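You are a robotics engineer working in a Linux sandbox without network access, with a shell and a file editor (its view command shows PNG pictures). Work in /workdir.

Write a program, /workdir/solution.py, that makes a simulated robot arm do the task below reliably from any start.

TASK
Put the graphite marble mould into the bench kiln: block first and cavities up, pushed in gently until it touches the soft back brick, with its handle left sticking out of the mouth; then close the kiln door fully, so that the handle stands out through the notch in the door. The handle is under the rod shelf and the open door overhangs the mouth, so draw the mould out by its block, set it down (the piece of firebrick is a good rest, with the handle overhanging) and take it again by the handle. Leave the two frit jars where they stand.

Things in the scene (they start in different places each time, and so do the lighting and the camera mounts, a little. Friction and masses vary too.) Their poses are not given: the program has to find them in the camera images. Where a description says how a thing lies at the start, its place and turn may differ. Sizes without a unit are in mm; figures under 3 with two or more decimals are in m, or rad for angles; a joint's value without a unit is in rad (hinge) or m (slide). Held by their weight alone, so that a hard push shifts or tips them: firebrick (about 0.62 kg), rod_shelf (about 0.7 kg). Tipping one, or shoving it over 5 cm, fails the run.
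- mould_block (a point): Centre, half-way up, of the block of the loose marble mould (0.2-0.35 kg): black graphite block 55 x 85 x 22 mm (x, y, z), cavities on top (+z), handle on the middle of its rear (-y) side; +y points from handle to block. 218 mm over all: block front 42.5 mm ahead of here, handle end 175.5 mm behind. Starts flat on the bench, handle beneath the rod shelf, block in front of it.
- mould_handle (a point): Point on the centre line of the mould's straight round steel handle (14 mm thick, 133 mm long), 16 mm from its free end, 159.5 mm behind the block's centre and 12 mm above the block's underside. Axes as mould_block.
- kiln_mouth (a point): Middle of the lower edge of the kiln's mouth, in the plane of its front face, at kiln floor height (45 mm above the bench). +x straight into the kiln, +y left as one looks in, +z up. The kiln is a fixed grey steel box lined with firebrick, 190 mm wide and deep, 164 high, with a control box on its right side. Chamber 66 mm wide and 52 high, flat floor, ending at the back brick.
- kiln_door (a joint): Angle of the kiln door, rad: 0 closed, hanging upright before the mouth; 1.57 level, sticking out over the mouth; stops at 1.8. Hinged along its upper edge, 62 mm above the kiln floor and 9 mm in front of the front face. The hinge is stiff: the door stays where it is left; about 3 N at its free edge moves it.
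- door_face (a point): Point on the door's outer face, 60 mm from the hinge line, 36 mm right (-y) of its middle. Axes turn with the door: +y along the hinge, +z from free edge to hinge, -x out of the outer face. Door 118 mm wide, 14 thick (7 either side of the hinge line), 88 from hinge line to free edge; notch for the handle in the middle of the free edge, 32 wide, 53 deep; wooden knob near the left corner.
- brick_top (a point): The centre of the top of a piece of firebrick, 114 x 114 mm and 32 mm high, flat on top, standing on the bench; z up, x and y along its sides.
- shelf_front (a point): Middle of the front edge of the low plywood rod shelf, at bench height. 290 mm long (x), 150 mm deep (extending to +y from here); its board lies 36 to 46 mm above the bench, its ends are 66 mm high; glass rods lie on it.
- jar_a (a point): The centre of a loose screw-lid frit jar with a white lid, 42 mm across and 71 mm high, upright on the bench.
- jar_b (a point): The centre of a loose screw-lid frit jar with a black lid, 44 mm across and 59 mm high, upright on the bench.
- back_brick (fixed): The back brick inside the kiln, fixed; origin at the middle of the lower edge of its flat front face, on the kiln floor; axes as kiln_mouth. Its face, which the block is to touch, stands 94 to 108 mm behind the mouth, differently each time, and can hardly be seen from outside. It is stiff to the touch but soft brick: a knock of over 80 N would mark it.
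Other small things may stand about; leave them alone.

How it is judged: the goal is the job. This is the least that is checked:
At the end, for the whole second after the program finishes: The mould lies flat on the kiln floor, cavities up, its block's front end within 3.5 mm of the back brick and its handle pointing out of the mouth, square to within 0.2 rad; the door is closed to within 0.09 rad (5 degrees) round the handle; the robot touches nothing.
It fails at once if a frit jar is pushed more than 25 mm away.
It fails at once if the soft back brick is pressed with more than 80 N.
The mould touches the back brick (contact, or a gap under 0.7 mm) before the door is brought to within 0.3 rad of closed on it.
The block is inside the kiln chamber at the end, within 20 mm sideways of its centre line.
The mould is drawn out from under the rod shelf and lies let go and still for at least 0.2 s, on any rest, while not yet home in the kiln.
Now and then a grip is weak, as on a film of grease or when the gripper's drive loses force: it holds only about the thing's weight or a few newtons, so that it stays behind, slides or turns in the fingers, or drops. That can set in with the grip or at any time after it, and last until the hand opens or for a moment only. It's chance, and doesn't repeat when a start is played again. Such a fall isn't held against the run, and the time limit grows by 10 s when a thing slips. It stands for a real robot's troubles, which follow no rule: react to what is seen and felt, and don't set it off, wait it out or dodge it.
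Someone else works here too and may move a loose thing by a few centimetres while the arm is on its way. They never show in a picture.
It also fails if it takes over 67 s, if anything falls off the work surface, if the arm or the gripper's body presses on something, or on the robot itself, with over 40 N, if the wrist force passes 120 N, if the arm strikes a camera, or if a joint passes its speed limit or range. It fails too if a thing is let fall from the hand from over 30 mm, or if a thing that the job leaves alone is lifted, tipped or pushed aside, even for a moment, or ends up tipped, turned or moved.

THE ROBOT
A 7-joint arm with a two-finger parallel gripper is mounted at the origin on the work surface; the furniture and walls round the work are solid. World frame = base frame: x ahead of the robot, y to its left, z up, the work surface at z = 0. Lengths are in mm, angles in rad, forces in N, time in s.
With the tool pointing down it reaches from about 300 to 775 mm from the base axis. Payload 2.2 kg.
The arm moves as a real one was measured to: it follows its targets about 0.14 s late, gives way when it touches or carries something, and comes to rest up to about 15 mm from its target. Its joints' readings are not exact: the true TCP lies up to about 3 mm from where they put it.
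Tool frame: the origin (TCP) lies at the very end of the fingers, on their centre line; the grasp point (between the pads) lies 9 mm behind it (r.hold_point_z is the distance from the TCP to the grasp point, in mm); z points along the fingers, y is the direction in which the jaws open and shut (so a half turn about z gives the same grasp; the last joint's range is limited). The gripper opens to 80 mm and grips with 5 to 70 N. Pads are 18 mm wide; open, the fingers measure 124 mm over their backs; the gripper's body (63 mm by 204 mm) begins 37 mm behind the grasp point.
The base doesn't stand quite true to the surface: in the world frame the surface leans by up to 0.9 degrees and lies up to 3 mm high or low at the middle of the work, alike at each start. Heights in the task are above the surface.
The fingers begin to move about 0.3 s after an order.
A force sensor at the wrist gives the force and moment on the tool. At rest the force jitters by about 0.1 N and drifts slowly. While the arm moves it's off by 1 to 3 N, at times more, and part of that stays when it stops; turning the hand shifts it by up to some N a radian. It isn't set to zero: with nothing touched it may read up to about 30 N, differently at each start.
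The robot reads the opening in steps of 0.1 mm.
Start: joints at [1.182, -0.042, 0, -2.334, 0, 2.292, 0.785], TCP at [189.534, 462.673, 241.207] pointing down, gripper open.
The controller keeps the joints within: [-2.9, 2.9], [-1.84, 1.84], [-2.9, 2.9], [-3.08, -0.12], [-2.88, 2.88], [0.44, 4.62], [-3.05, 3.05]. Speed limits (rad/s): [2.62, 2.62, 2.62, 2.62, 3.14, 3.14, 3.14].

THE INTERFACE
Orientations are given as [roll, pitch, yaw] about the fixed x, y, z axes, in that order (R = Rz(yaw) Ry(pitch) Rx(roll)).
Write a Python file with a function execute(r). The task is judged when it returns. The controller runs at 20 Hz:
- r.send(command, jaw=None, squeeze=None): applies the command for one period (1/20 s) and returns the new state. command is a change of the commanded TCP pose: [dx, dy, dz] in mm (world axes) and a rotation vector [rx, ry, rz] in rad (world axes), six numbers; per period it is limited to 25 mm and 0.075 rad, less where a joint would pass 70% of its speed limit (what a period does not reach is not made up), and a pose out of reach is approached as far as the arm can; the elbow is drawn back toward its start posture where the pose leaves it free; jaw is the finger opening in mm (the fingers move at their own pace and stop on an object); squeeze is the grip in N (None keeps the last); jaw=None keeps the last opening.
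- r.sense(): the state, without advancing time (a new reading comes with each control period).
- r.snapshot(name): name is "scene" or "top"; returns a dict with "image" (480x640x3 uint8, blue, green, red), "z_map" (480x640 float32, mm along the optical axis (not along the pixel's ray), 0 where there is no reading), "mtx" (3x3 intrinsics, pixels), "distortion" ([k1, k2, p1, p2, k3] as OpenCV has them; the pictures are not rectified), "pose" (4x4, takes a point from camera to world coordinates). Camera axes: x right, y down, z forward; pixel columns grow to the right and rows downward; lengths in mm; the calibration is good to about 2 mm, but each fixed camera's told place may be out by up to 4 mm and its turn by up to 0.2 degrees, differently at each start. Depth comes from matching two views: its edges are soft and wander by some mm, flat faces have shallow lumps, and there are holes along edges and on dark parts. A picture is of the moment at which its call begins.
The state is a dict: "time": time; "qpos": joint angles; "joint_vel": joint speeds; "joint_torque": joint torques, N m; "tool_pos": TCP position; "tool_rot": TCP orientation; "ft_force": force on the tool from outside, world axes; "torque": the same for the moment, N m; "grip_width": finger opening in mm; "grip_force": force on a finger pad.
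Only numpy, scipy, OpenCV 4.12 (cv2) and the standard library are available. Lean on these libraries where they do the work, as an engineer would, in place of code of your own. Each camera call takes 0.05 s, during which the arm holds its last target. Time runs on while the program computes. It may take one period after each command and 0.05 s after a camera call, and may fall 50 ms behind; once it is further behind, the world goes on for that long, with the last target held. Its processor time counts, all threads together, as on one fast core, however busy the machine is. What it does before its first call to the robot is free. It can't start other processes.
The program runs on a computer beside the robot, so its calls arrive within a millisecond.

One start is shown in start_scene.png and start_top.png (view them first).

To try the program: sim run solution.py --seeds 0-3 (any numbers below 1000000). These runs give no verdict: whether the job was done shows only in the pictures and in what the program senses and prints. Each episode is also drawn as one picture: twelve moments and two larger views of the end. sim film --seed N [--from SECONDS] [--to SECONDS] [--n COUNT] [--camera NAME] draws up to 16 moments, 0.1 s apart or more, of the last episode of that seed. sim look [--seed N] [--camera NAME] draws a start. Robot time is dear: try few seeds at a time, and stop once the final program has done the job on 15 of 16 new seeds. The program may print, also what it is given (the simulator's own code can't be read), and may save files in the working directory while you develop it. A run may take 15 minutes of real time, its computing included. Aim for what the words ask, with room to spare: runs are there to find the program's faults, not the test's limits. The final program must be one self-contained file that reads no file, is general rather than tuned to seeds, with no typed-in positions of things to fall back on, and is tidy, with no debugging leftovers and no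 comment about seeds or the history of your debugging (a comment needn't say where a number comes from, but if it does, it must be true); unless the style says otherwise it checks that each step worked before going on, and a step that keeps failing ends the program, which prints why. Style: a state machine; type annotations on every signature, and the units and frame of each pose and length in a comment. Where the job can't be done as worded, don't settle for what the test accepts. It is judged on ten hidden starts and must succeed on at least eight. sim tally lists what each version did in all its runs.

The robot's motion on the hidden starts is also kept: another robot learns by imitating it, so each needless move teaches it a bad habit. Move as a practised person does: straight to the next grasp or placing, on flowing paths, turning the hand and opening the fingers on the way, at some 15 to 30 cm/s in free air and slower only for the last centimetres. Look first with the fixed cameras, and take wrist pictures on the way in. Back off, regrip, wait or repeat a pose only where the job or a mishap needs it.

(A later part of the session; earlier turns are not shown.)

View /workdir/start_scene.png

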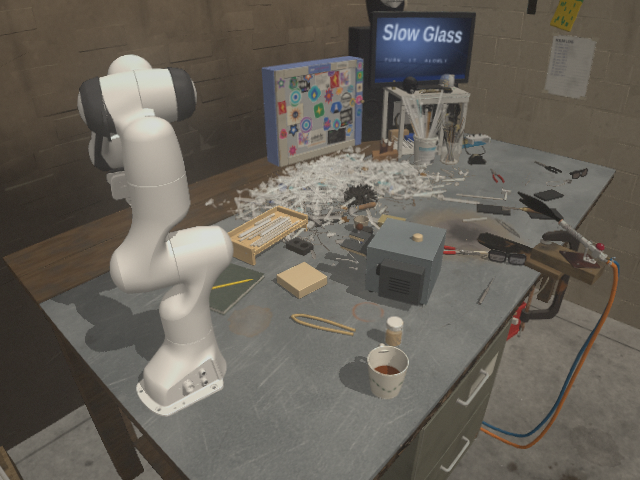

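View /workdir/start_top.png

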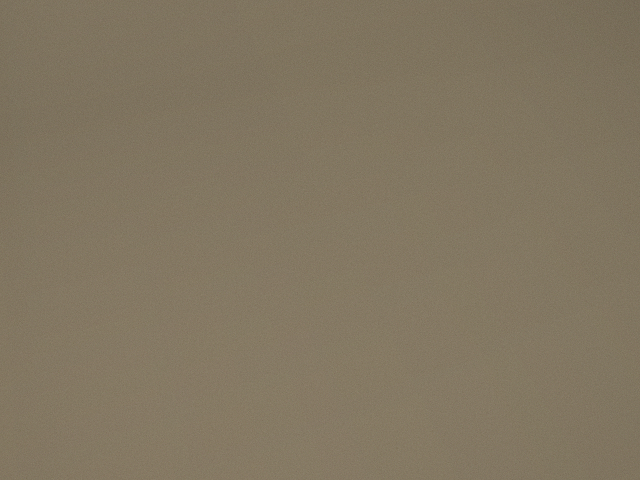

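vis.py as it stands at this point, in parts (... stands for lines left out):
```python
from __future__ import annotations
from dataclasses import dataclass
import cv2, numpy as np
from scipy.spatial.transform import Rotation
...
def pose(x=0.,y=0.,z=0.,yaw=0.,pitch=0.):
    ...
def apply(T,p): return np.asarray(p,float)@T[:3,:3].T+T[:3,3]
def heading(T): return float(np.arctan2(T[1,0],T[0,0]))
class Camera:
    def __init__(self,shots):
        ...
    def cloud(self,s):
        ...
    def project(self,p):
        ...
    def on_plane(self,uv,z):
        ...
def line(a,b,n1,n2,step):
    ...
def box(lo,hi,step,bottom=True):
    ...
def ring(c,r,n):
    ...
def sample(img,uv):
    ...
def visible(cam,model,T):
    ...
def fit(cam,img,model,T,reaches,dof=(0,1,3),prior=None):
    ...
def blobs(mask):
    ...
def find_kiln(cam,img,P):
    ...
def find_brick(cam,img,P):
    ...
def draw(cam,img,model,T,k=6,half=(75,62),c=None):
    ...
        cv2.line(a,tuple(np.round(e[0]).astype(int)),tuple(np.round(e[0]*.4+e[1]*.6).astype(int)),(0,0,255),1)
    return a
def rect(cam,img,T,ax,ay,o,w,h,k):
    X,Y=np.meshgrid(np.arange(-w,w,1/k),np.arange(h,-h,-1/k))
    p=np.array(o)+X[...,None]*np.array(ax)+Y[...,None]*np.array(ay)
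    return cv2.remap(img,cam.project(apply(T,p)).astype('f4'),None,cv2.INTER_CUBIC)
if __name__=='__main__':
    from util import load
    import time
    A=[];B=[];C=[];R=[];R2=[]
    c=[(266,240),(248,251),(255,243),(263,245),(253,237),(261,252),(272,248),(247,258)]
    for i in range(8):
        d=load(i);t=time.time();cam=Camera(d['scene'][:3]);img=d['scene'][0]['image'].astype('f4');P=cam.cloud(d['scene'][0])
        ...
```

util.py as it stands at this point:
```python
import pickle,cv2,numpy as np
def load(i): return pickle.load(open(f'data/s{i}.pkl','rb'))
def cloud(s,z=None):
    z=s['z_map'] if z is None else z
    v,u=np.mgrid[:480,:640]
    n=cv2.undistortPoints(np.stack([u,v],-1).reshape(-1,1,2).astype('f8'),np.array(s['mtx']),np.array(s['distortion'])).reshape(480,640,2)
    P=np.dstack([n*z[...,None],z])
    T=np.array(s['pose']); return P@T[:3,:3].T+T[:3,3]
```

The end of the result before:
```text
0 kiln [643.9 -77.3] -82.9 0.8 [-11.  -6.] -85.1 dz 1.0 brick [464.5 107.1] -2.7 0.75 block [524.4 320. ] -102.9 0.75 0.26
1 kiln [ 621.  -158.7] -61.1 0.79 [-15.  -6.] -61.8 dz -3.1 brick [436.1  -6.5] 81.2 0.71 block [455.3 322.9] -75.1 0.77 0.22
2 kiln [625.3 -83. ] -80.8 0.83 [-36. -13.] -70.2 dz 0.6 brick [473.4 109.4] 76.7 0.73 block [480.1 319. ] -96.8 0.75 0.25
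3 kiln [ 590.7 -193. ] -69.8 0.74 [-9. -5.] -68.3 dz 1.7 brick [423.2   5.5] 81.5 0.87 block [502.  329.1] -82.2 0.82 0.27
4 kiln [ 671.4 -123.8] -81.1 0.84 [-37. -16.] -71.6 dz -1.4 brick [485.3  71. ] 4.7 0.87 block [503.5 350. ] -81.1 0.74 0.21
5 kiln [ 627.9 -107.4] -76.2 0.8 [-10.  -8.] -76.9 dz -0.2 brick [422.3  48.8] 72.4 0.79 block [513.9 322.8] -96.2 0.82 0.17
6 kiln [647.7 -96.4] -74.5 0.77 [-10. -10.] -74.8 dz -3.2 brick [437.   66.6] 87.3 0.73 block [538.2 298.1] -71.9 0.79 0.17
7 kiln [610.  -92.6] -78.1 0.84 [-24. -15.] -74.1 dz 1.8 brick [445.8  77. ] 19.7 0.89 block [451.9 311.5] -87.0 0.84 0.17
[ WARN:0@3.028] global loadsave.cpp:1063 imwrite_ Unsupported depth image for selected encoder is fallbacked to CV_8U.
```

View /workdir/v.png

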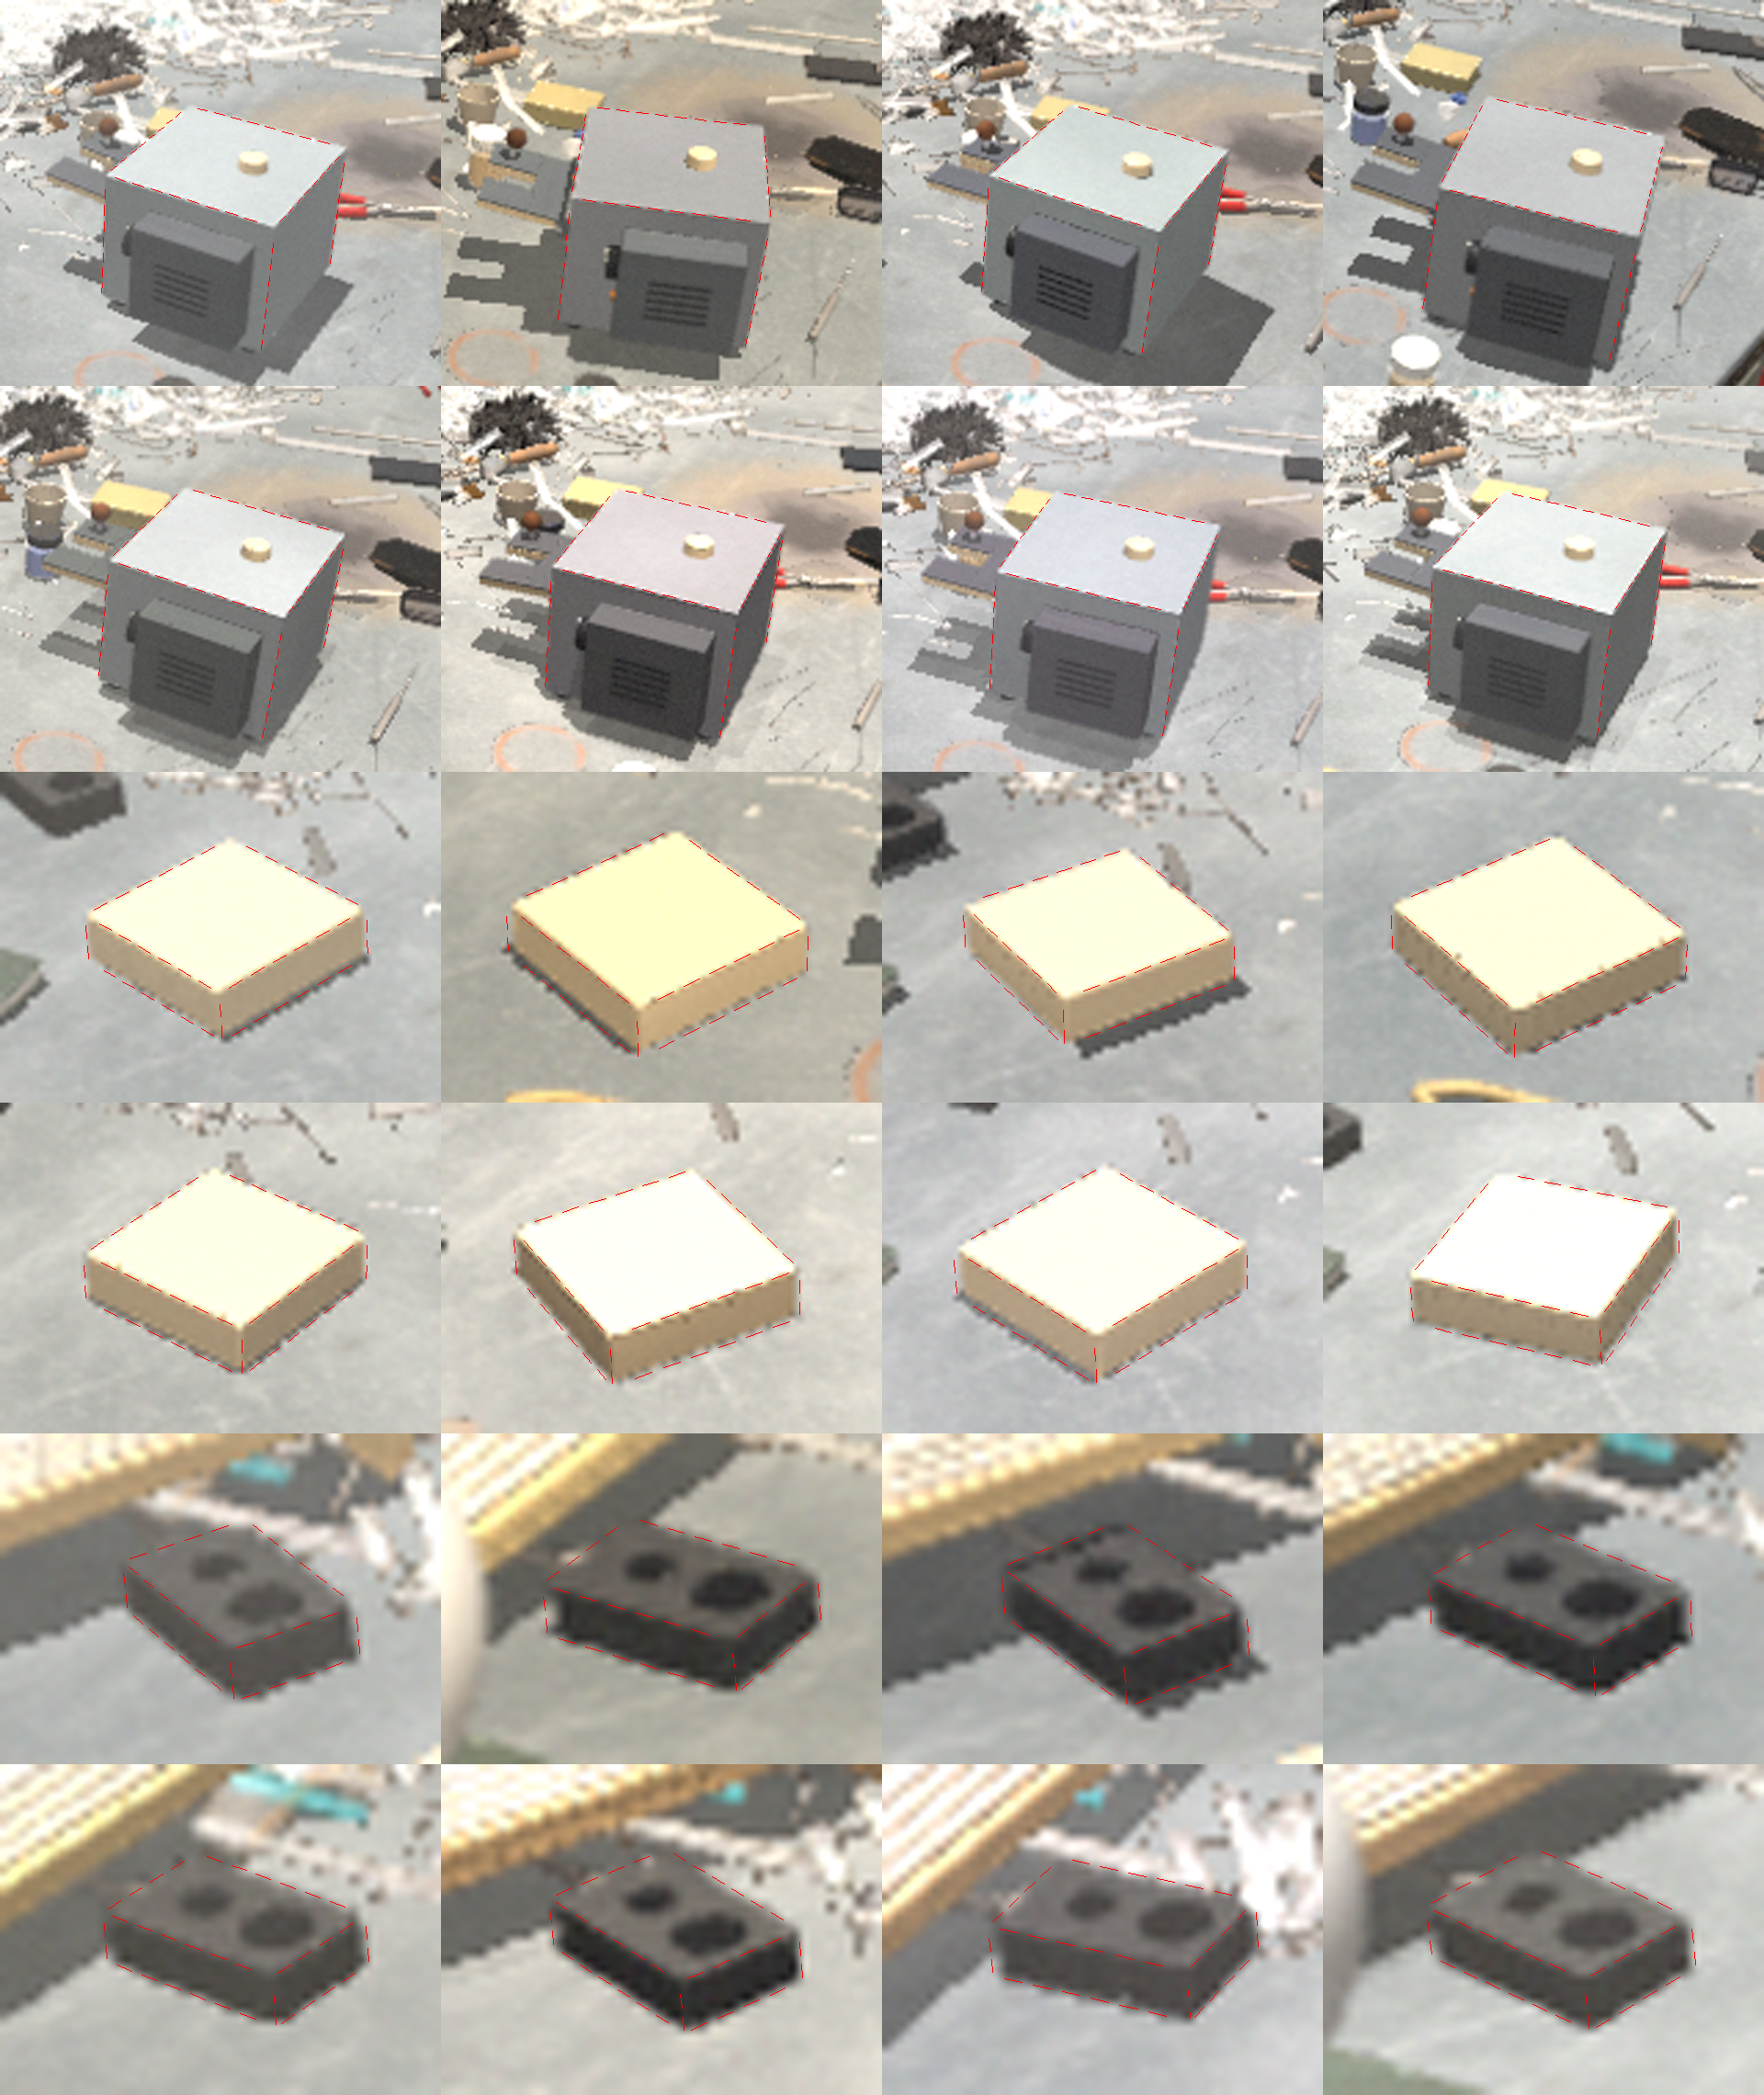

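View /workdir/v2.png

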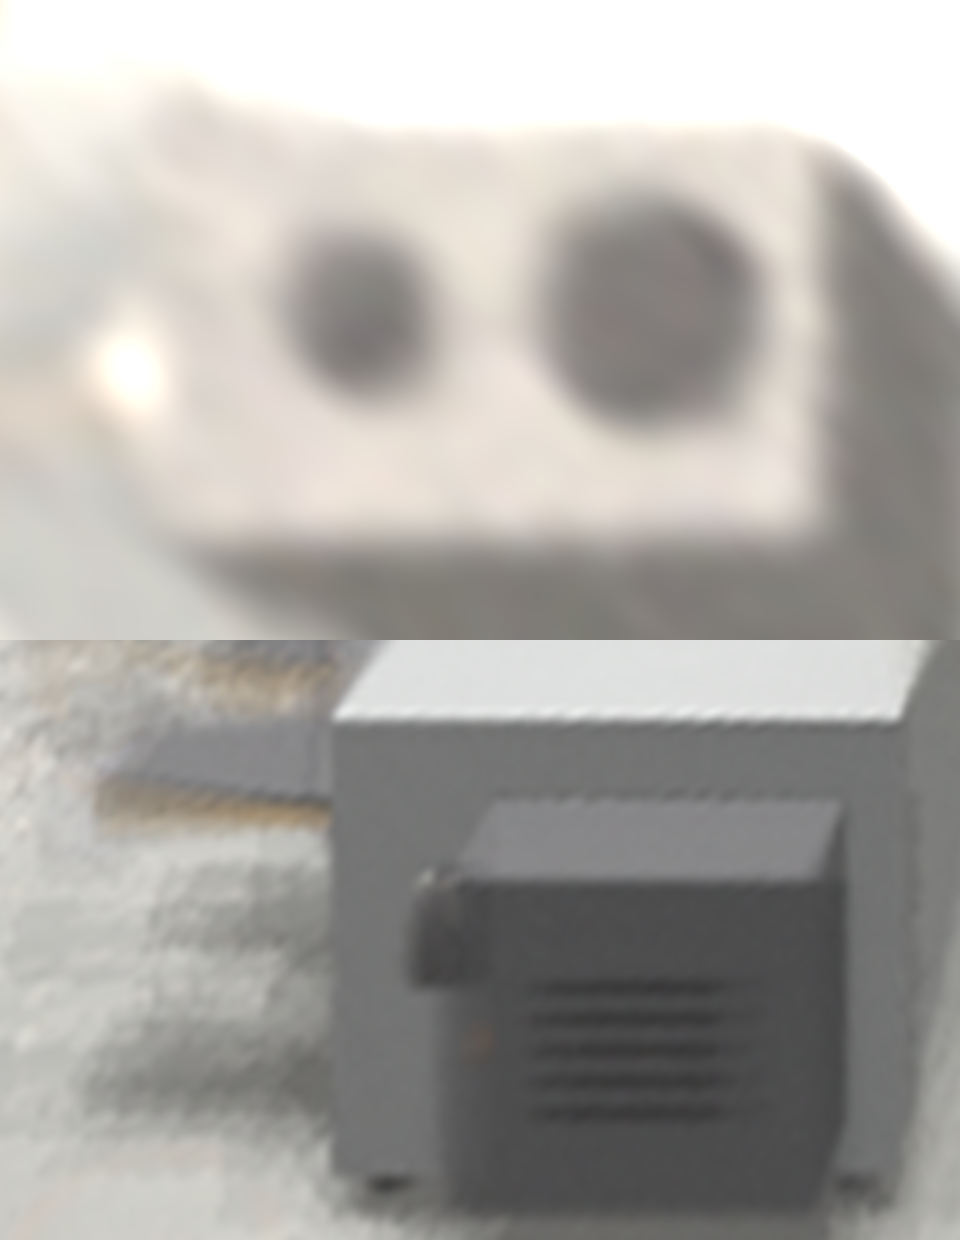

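```bash
cd /workdir; python3 - <<'E'
v=open('vis.py').read().split("if __name__")[0]
open('exp1.py','w').write(v+r'''
import pickle
FLIP=np.diag([-1.,1,-1])
class Arm:
    def __init__(s,r,B):
        s.r=r;s.B=B;s.log=[];s.st=r.sense();s.read();s.car=s.q.copy();s.hist=[s.q.copy()]*12;s.des=[s.q.copy()]*8
        s.bias=np.zeros(6);s.cmd=s.H.copy();s.gain=np.ones(6)*.12;s.tag=''
        s.w=np.hanning(10)[1:-1];s.w/=s.w.sum();s.jaw=None;s.sq=None
    def read(s):
        T=np.eye(4);T[:3,:3]=Rotation.from_euler('xyz',s.st['tool_rot']).as_matrix()@FLIP;T[:3,3]=s.st['tool_pos']
        s.H=np.linalg.inv(s.B)@T;R=s.H[:3,:3]
        s.q=np.r_[s.H[:3,3],np.arctan2(-R[0,1],R[1,1]),np.arctan2(-R[2,0],R[2,2])]
        s.F=s.B[:3,:3].T@s.st['ft_force']
    def tick(s):
        s.hist=s.hist[1:]+[s.car.copy()];d=s.w@np.array(s.hist[-8:]);s.des=s.des[1:]+[d]
        D=pose(*d);C=D.copy();C[:3,3]+=s.bias[:3];C[:3,:3]=Rotation.from_rotvec(s.bias[3:]).as_matrix()@D[:3,:3]
        dp=s.B[:3,:3]@(C[:3,3]-s.cmd[:3,3]);dr=s.B[:3,:3]@Rotation.from_matrix(C[:3,:3]@s.cmd[:3,:3].T).as_rotvec();s.cmd=C
        s.st=s.r.send(np.r_[dp,dr],s.jaw,s.sq);s.read()
        X=pose(*(.5*s.des[-3]+.5*s.des[-4]))
        e=np.r_[X[:3,3]-s.H[:3,3],Rotation.from_matrix(X[:3,:3]@s.H[:3,:3].T).as_rotvec()]
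        s.bias+=s.gain*e
        s.log.append(dict(s.st,tag=s.tag,q=s.q,d=d,e=e,bias=s.bias.copy(),F=s.F))
    def go(s,g,v,stop=None):
        g=np.array(g,float)
        while True:
            d=g-s.car;n=max(np.linalg.norm(d[:3]),250*np.linalg.norm(d[3:]))
            if n<1e-6:return False
            s.car+=d*min(1,v*.05/n);s.tick()
            if stop and stop():
                s.car=s.des[-3].copy();s.hist=[s.car.copy()]*12;return True
    def wait(s,n):
        for i in range(n):s.tick()
def Q(T):
    R=T[:3,:3];return np.r_[T[:3,3],np.arctan2(-R[0,1],R[1,1]),np.arctan2(-R[2,0],R[2,2])]
def execute(r):
    shots=[r.snapshot('scene') for i in range(3)];cam=Camera(shots);img=shots[0]['image'].astype('f4');P=cam.cloud(shots[0])
    K=find_kiln(cam,img,P)[0];Br=find_brick(cam,img,P)[0];M=pose(502,329.1,0,np.radians(-82.2))
    a=Arm(r,cam.bench);pics=[]
    def snap(n): pics.append((n,r.snapshot('scene'),a.H.copy(),a.st))
    try:
        a.tag='appr';a.go(Q(M@pose(-10,0,80)),250);a.go(Q(M@pose(-10,0,40)),150);a.wait(20);snap('above')
        a.tag='touch';a.gain[2]=0;a.go(Q(M@pose(-10,0,15)),60);f=a.F.copy();a.go(Q(M@pose(-10,0,-25)),20,lambda:a.F[2]-f[2]>8);a.wait(8)
        z0=a.q[2];print('bench',z0);a.go(Q(M@pose(-10,0,z0+3)),50);a.gain[2]=.12;a.wait(12)
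        a.tag='grip';a.jaw=0;a.sq=60;a.wait(25);snap('grip');G=np.linalg.inv(pose(0,0,z0)@M)@a.H;G=pose(-10,0,a.q[2]-z0)
        a.tag='lift';M=pose(*a.q[:2],z0,a.q[3])@pose(10);a.go(Q(M@pose(0,0,7)@G),50);a.wait(20)
        a.tag='draw';a.go(Q(M@pose(140,0,7)@G),150);a.go(Q(M@pose(150,0,55)@G),150)
        S=pose(*Br[:2,3],32+z0,heading(K))@pose(20)
        a.go(Q(S@pose(0,0,22)@G),200);a.wait(20);snap('carry')
        a.tag='set';a.gain[2]=0;f=a.F.copy();a.go(Q(S@pose(0,0,-20)@G),20,lambda:a.F[2]-f[2]>7);a.wait(8);print('brick',a.q[2]-G[2,3]-z0)
        S=pose(*a.q[:2],a.q[2]-G[2,3],a.q[3])@pose(10)
        a.tag='open';a.jaw=80;a.wait(16);a.go(Q(S@pose(-10,0,50)),150);a.gain[2]=.12
        G=pose(-159.5,0,12,0,-np.radians(58))@pose(0,0,-8.8)
        a.tag='tohandle';a.go(Q(S@pose(0,0,45)@G),200);a.jaw=40;a.go(Q(S@G),100);a.wait(20);snap('handle')
        a.tag='grip2';a.jaw=0;a.sq=70;a.wait(25);snap('gripped')
        a.tag='lift2';a.go(Q(S@pose(0,0,25)@G),80);a.wait(25);snap('lifted')
        a.tag='carry2';N=K@pose(-42.5-110,0,57+z0);a.go(Q(N@G),150);a.wait(20);snap('before');N=K@pose(-42.5-30,0,57+z0);a.go(Q(N@G),100);a.wait(20);snap('mouth')
        a.tag='in';f=a.F.copy();x=K[:3,0];a.gain[:]=0.03
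        hit=a.go(Q(K@pose(-42.5+130,0,57+z0)@G),25,lambda:(f-a.F)@x>8);a.wait(10);snap('in');print(hit,(np.linalg.inv(K)@a.H@np.linalg.inv(G)@pose(42.5))[:3,3])
        a.tag='down';f=a.F.copy();a.gain[:]=0;a.go(a.car+[0,0,-25,0,0],20,lambda:a.F[2]-f[2]>4);a.wait(10);print((np.linalg.inv(K)@a.H@np.linalg.inv(G)@pose(42.5))[:3,3])
        a.tag='rel';a.jaw=40;a.wait(20);snap('rel')
    finally:
        pickle.dump((a.log,pics,cam.bench,K,Br),open('exp1.pkl','wb'))
''')
E
sim run exp1.py --seeds 3; ls pics
```

```text
seed 3: ran (35.65 s)
  peaks (forces smoothed over 0.04 s; joint_speed as a share of its limit): {'wrist_N': 14.09, 'joint_speed': 0.7}
  printed:
    bench 3.1571992248169956
    brick 31.699962871986454
    True [92.37064572  1.52176364 56.583976  ]
    [92.53098871  3.50824459 42.03123474]
seed 3 drawn, picture: /workdir/pics/film_10_3.png
1 run
film_10_3.png
look_1.png
```

View /workdir/pics/film_10_3.png

```bash
cd /workdir; cat > plot.py <<'E'
import numpy as np,cv2
def plot(t,panels,tags=None,fn='v.png',W=1900,H=230):
    out=[];cols=[(0,0,220),(0,150,0),(220,0,0),(0,150,200),(160,0,160),(0,0,0),(150,150,0)]
    t=np.array(t);X=60+(t-t[0])/(t[-1]-t[0])*(W-70)
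    for name,Y in panels:
        Y=np.array(Y,float).reshape(len(t),-1);I=np.full((H,W,3),255,'u1');lo,hi=np.nanmin(Y),np.nanmax(Y)+1e-9
        f=lambda y:H-12-(y-lo)/(hi-lo)*(H-24)
        st=10**np.floor(np.log10((hi-lo)/2));st*=2 if (hi-lo)/st>10 else 1
        for y in np.arange(np.ceil(lo/st)*st,hi,st): cv2.line(I,(60,int(f(y))),(W,int(f(y))),(220,)*3);cv2.putText(I,'%.3g'%(y if abs(y)>1e-9 else 0),(2,int(f(y))+4),0,.4,(0,0,0))
        for s in range(int(t[0])+1,int(t[-1])+1):
            x=int(np.interp(s,t,X));cv2.line(I,(x,0),(x,H),(235,)*3);cv2.putText(I,str(s),(x,H-2),0,.35,(0,0,0))
        if tags:
            for i in range(len(t)):
                if i==0 or tags[i]!=tags[i-1]: cv2.line(I,(int(X[i]),0),(int(X[i]),H),(150,)*3);cv2.putText(I,tags[i],(int(X[i]),24),0,.4,(90,90,90))
        for k in range(Y.shape[1]): cv2.polylines(I,[np.c_[X,f(np.nan_to_num(Y[:,k]))].astype('i4')],False,cols[k],1,cv2.LINE_AA)
        cv2.putText(I,name,(65,12),0,.5,(0,0,0));out.append(I)
    cv2.imwrite(fn,np.vstack(out))
E
python3 -c "
import pickle;from plot import *
L,pics,B,K,Br=pickle.load(open('exp1.pkl','rb'))
g=lambda k:np.array([l[k] for l in L])
plot(g('time'),[('e',g('e')[:,:3]),('erot deg',np.degrees(g('e')[:,3:])),('bias',g('bias')[:,:3]),('brot',np.degrees(g('bias')[:,3:])),('F',g('F')-g('F')[0]),('M',g('torque')-g('torque')[0]),('grip',np.c_[g('grip_width'),g('grip_force')]),('q',g('qpos'))],list(g('tag')))
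t=[]
from vis import *
from util import load
cam=Camera(load(3)['scene'][:3])
for n,s,H,st in pics:
    u,v=cam.project(H[:3,3]).astype(int);a=cv2.resize(s['image'][v-55:v+35,u-45:u+75],None,fx=5,fy=5,interpolation=cv2.INTER_CUBIC);cv2.putText(a,n,(5,20),0,.7,(0,255,0));t.append(a)
t+=[t[0]*0]*2
cv2.imwrite('v2.png',np.vstack([np.hstack(t[i:i+3]) for i in (0,3,6,9)]))
"
```

View /workdir/v.png

View /workdir/v2.png

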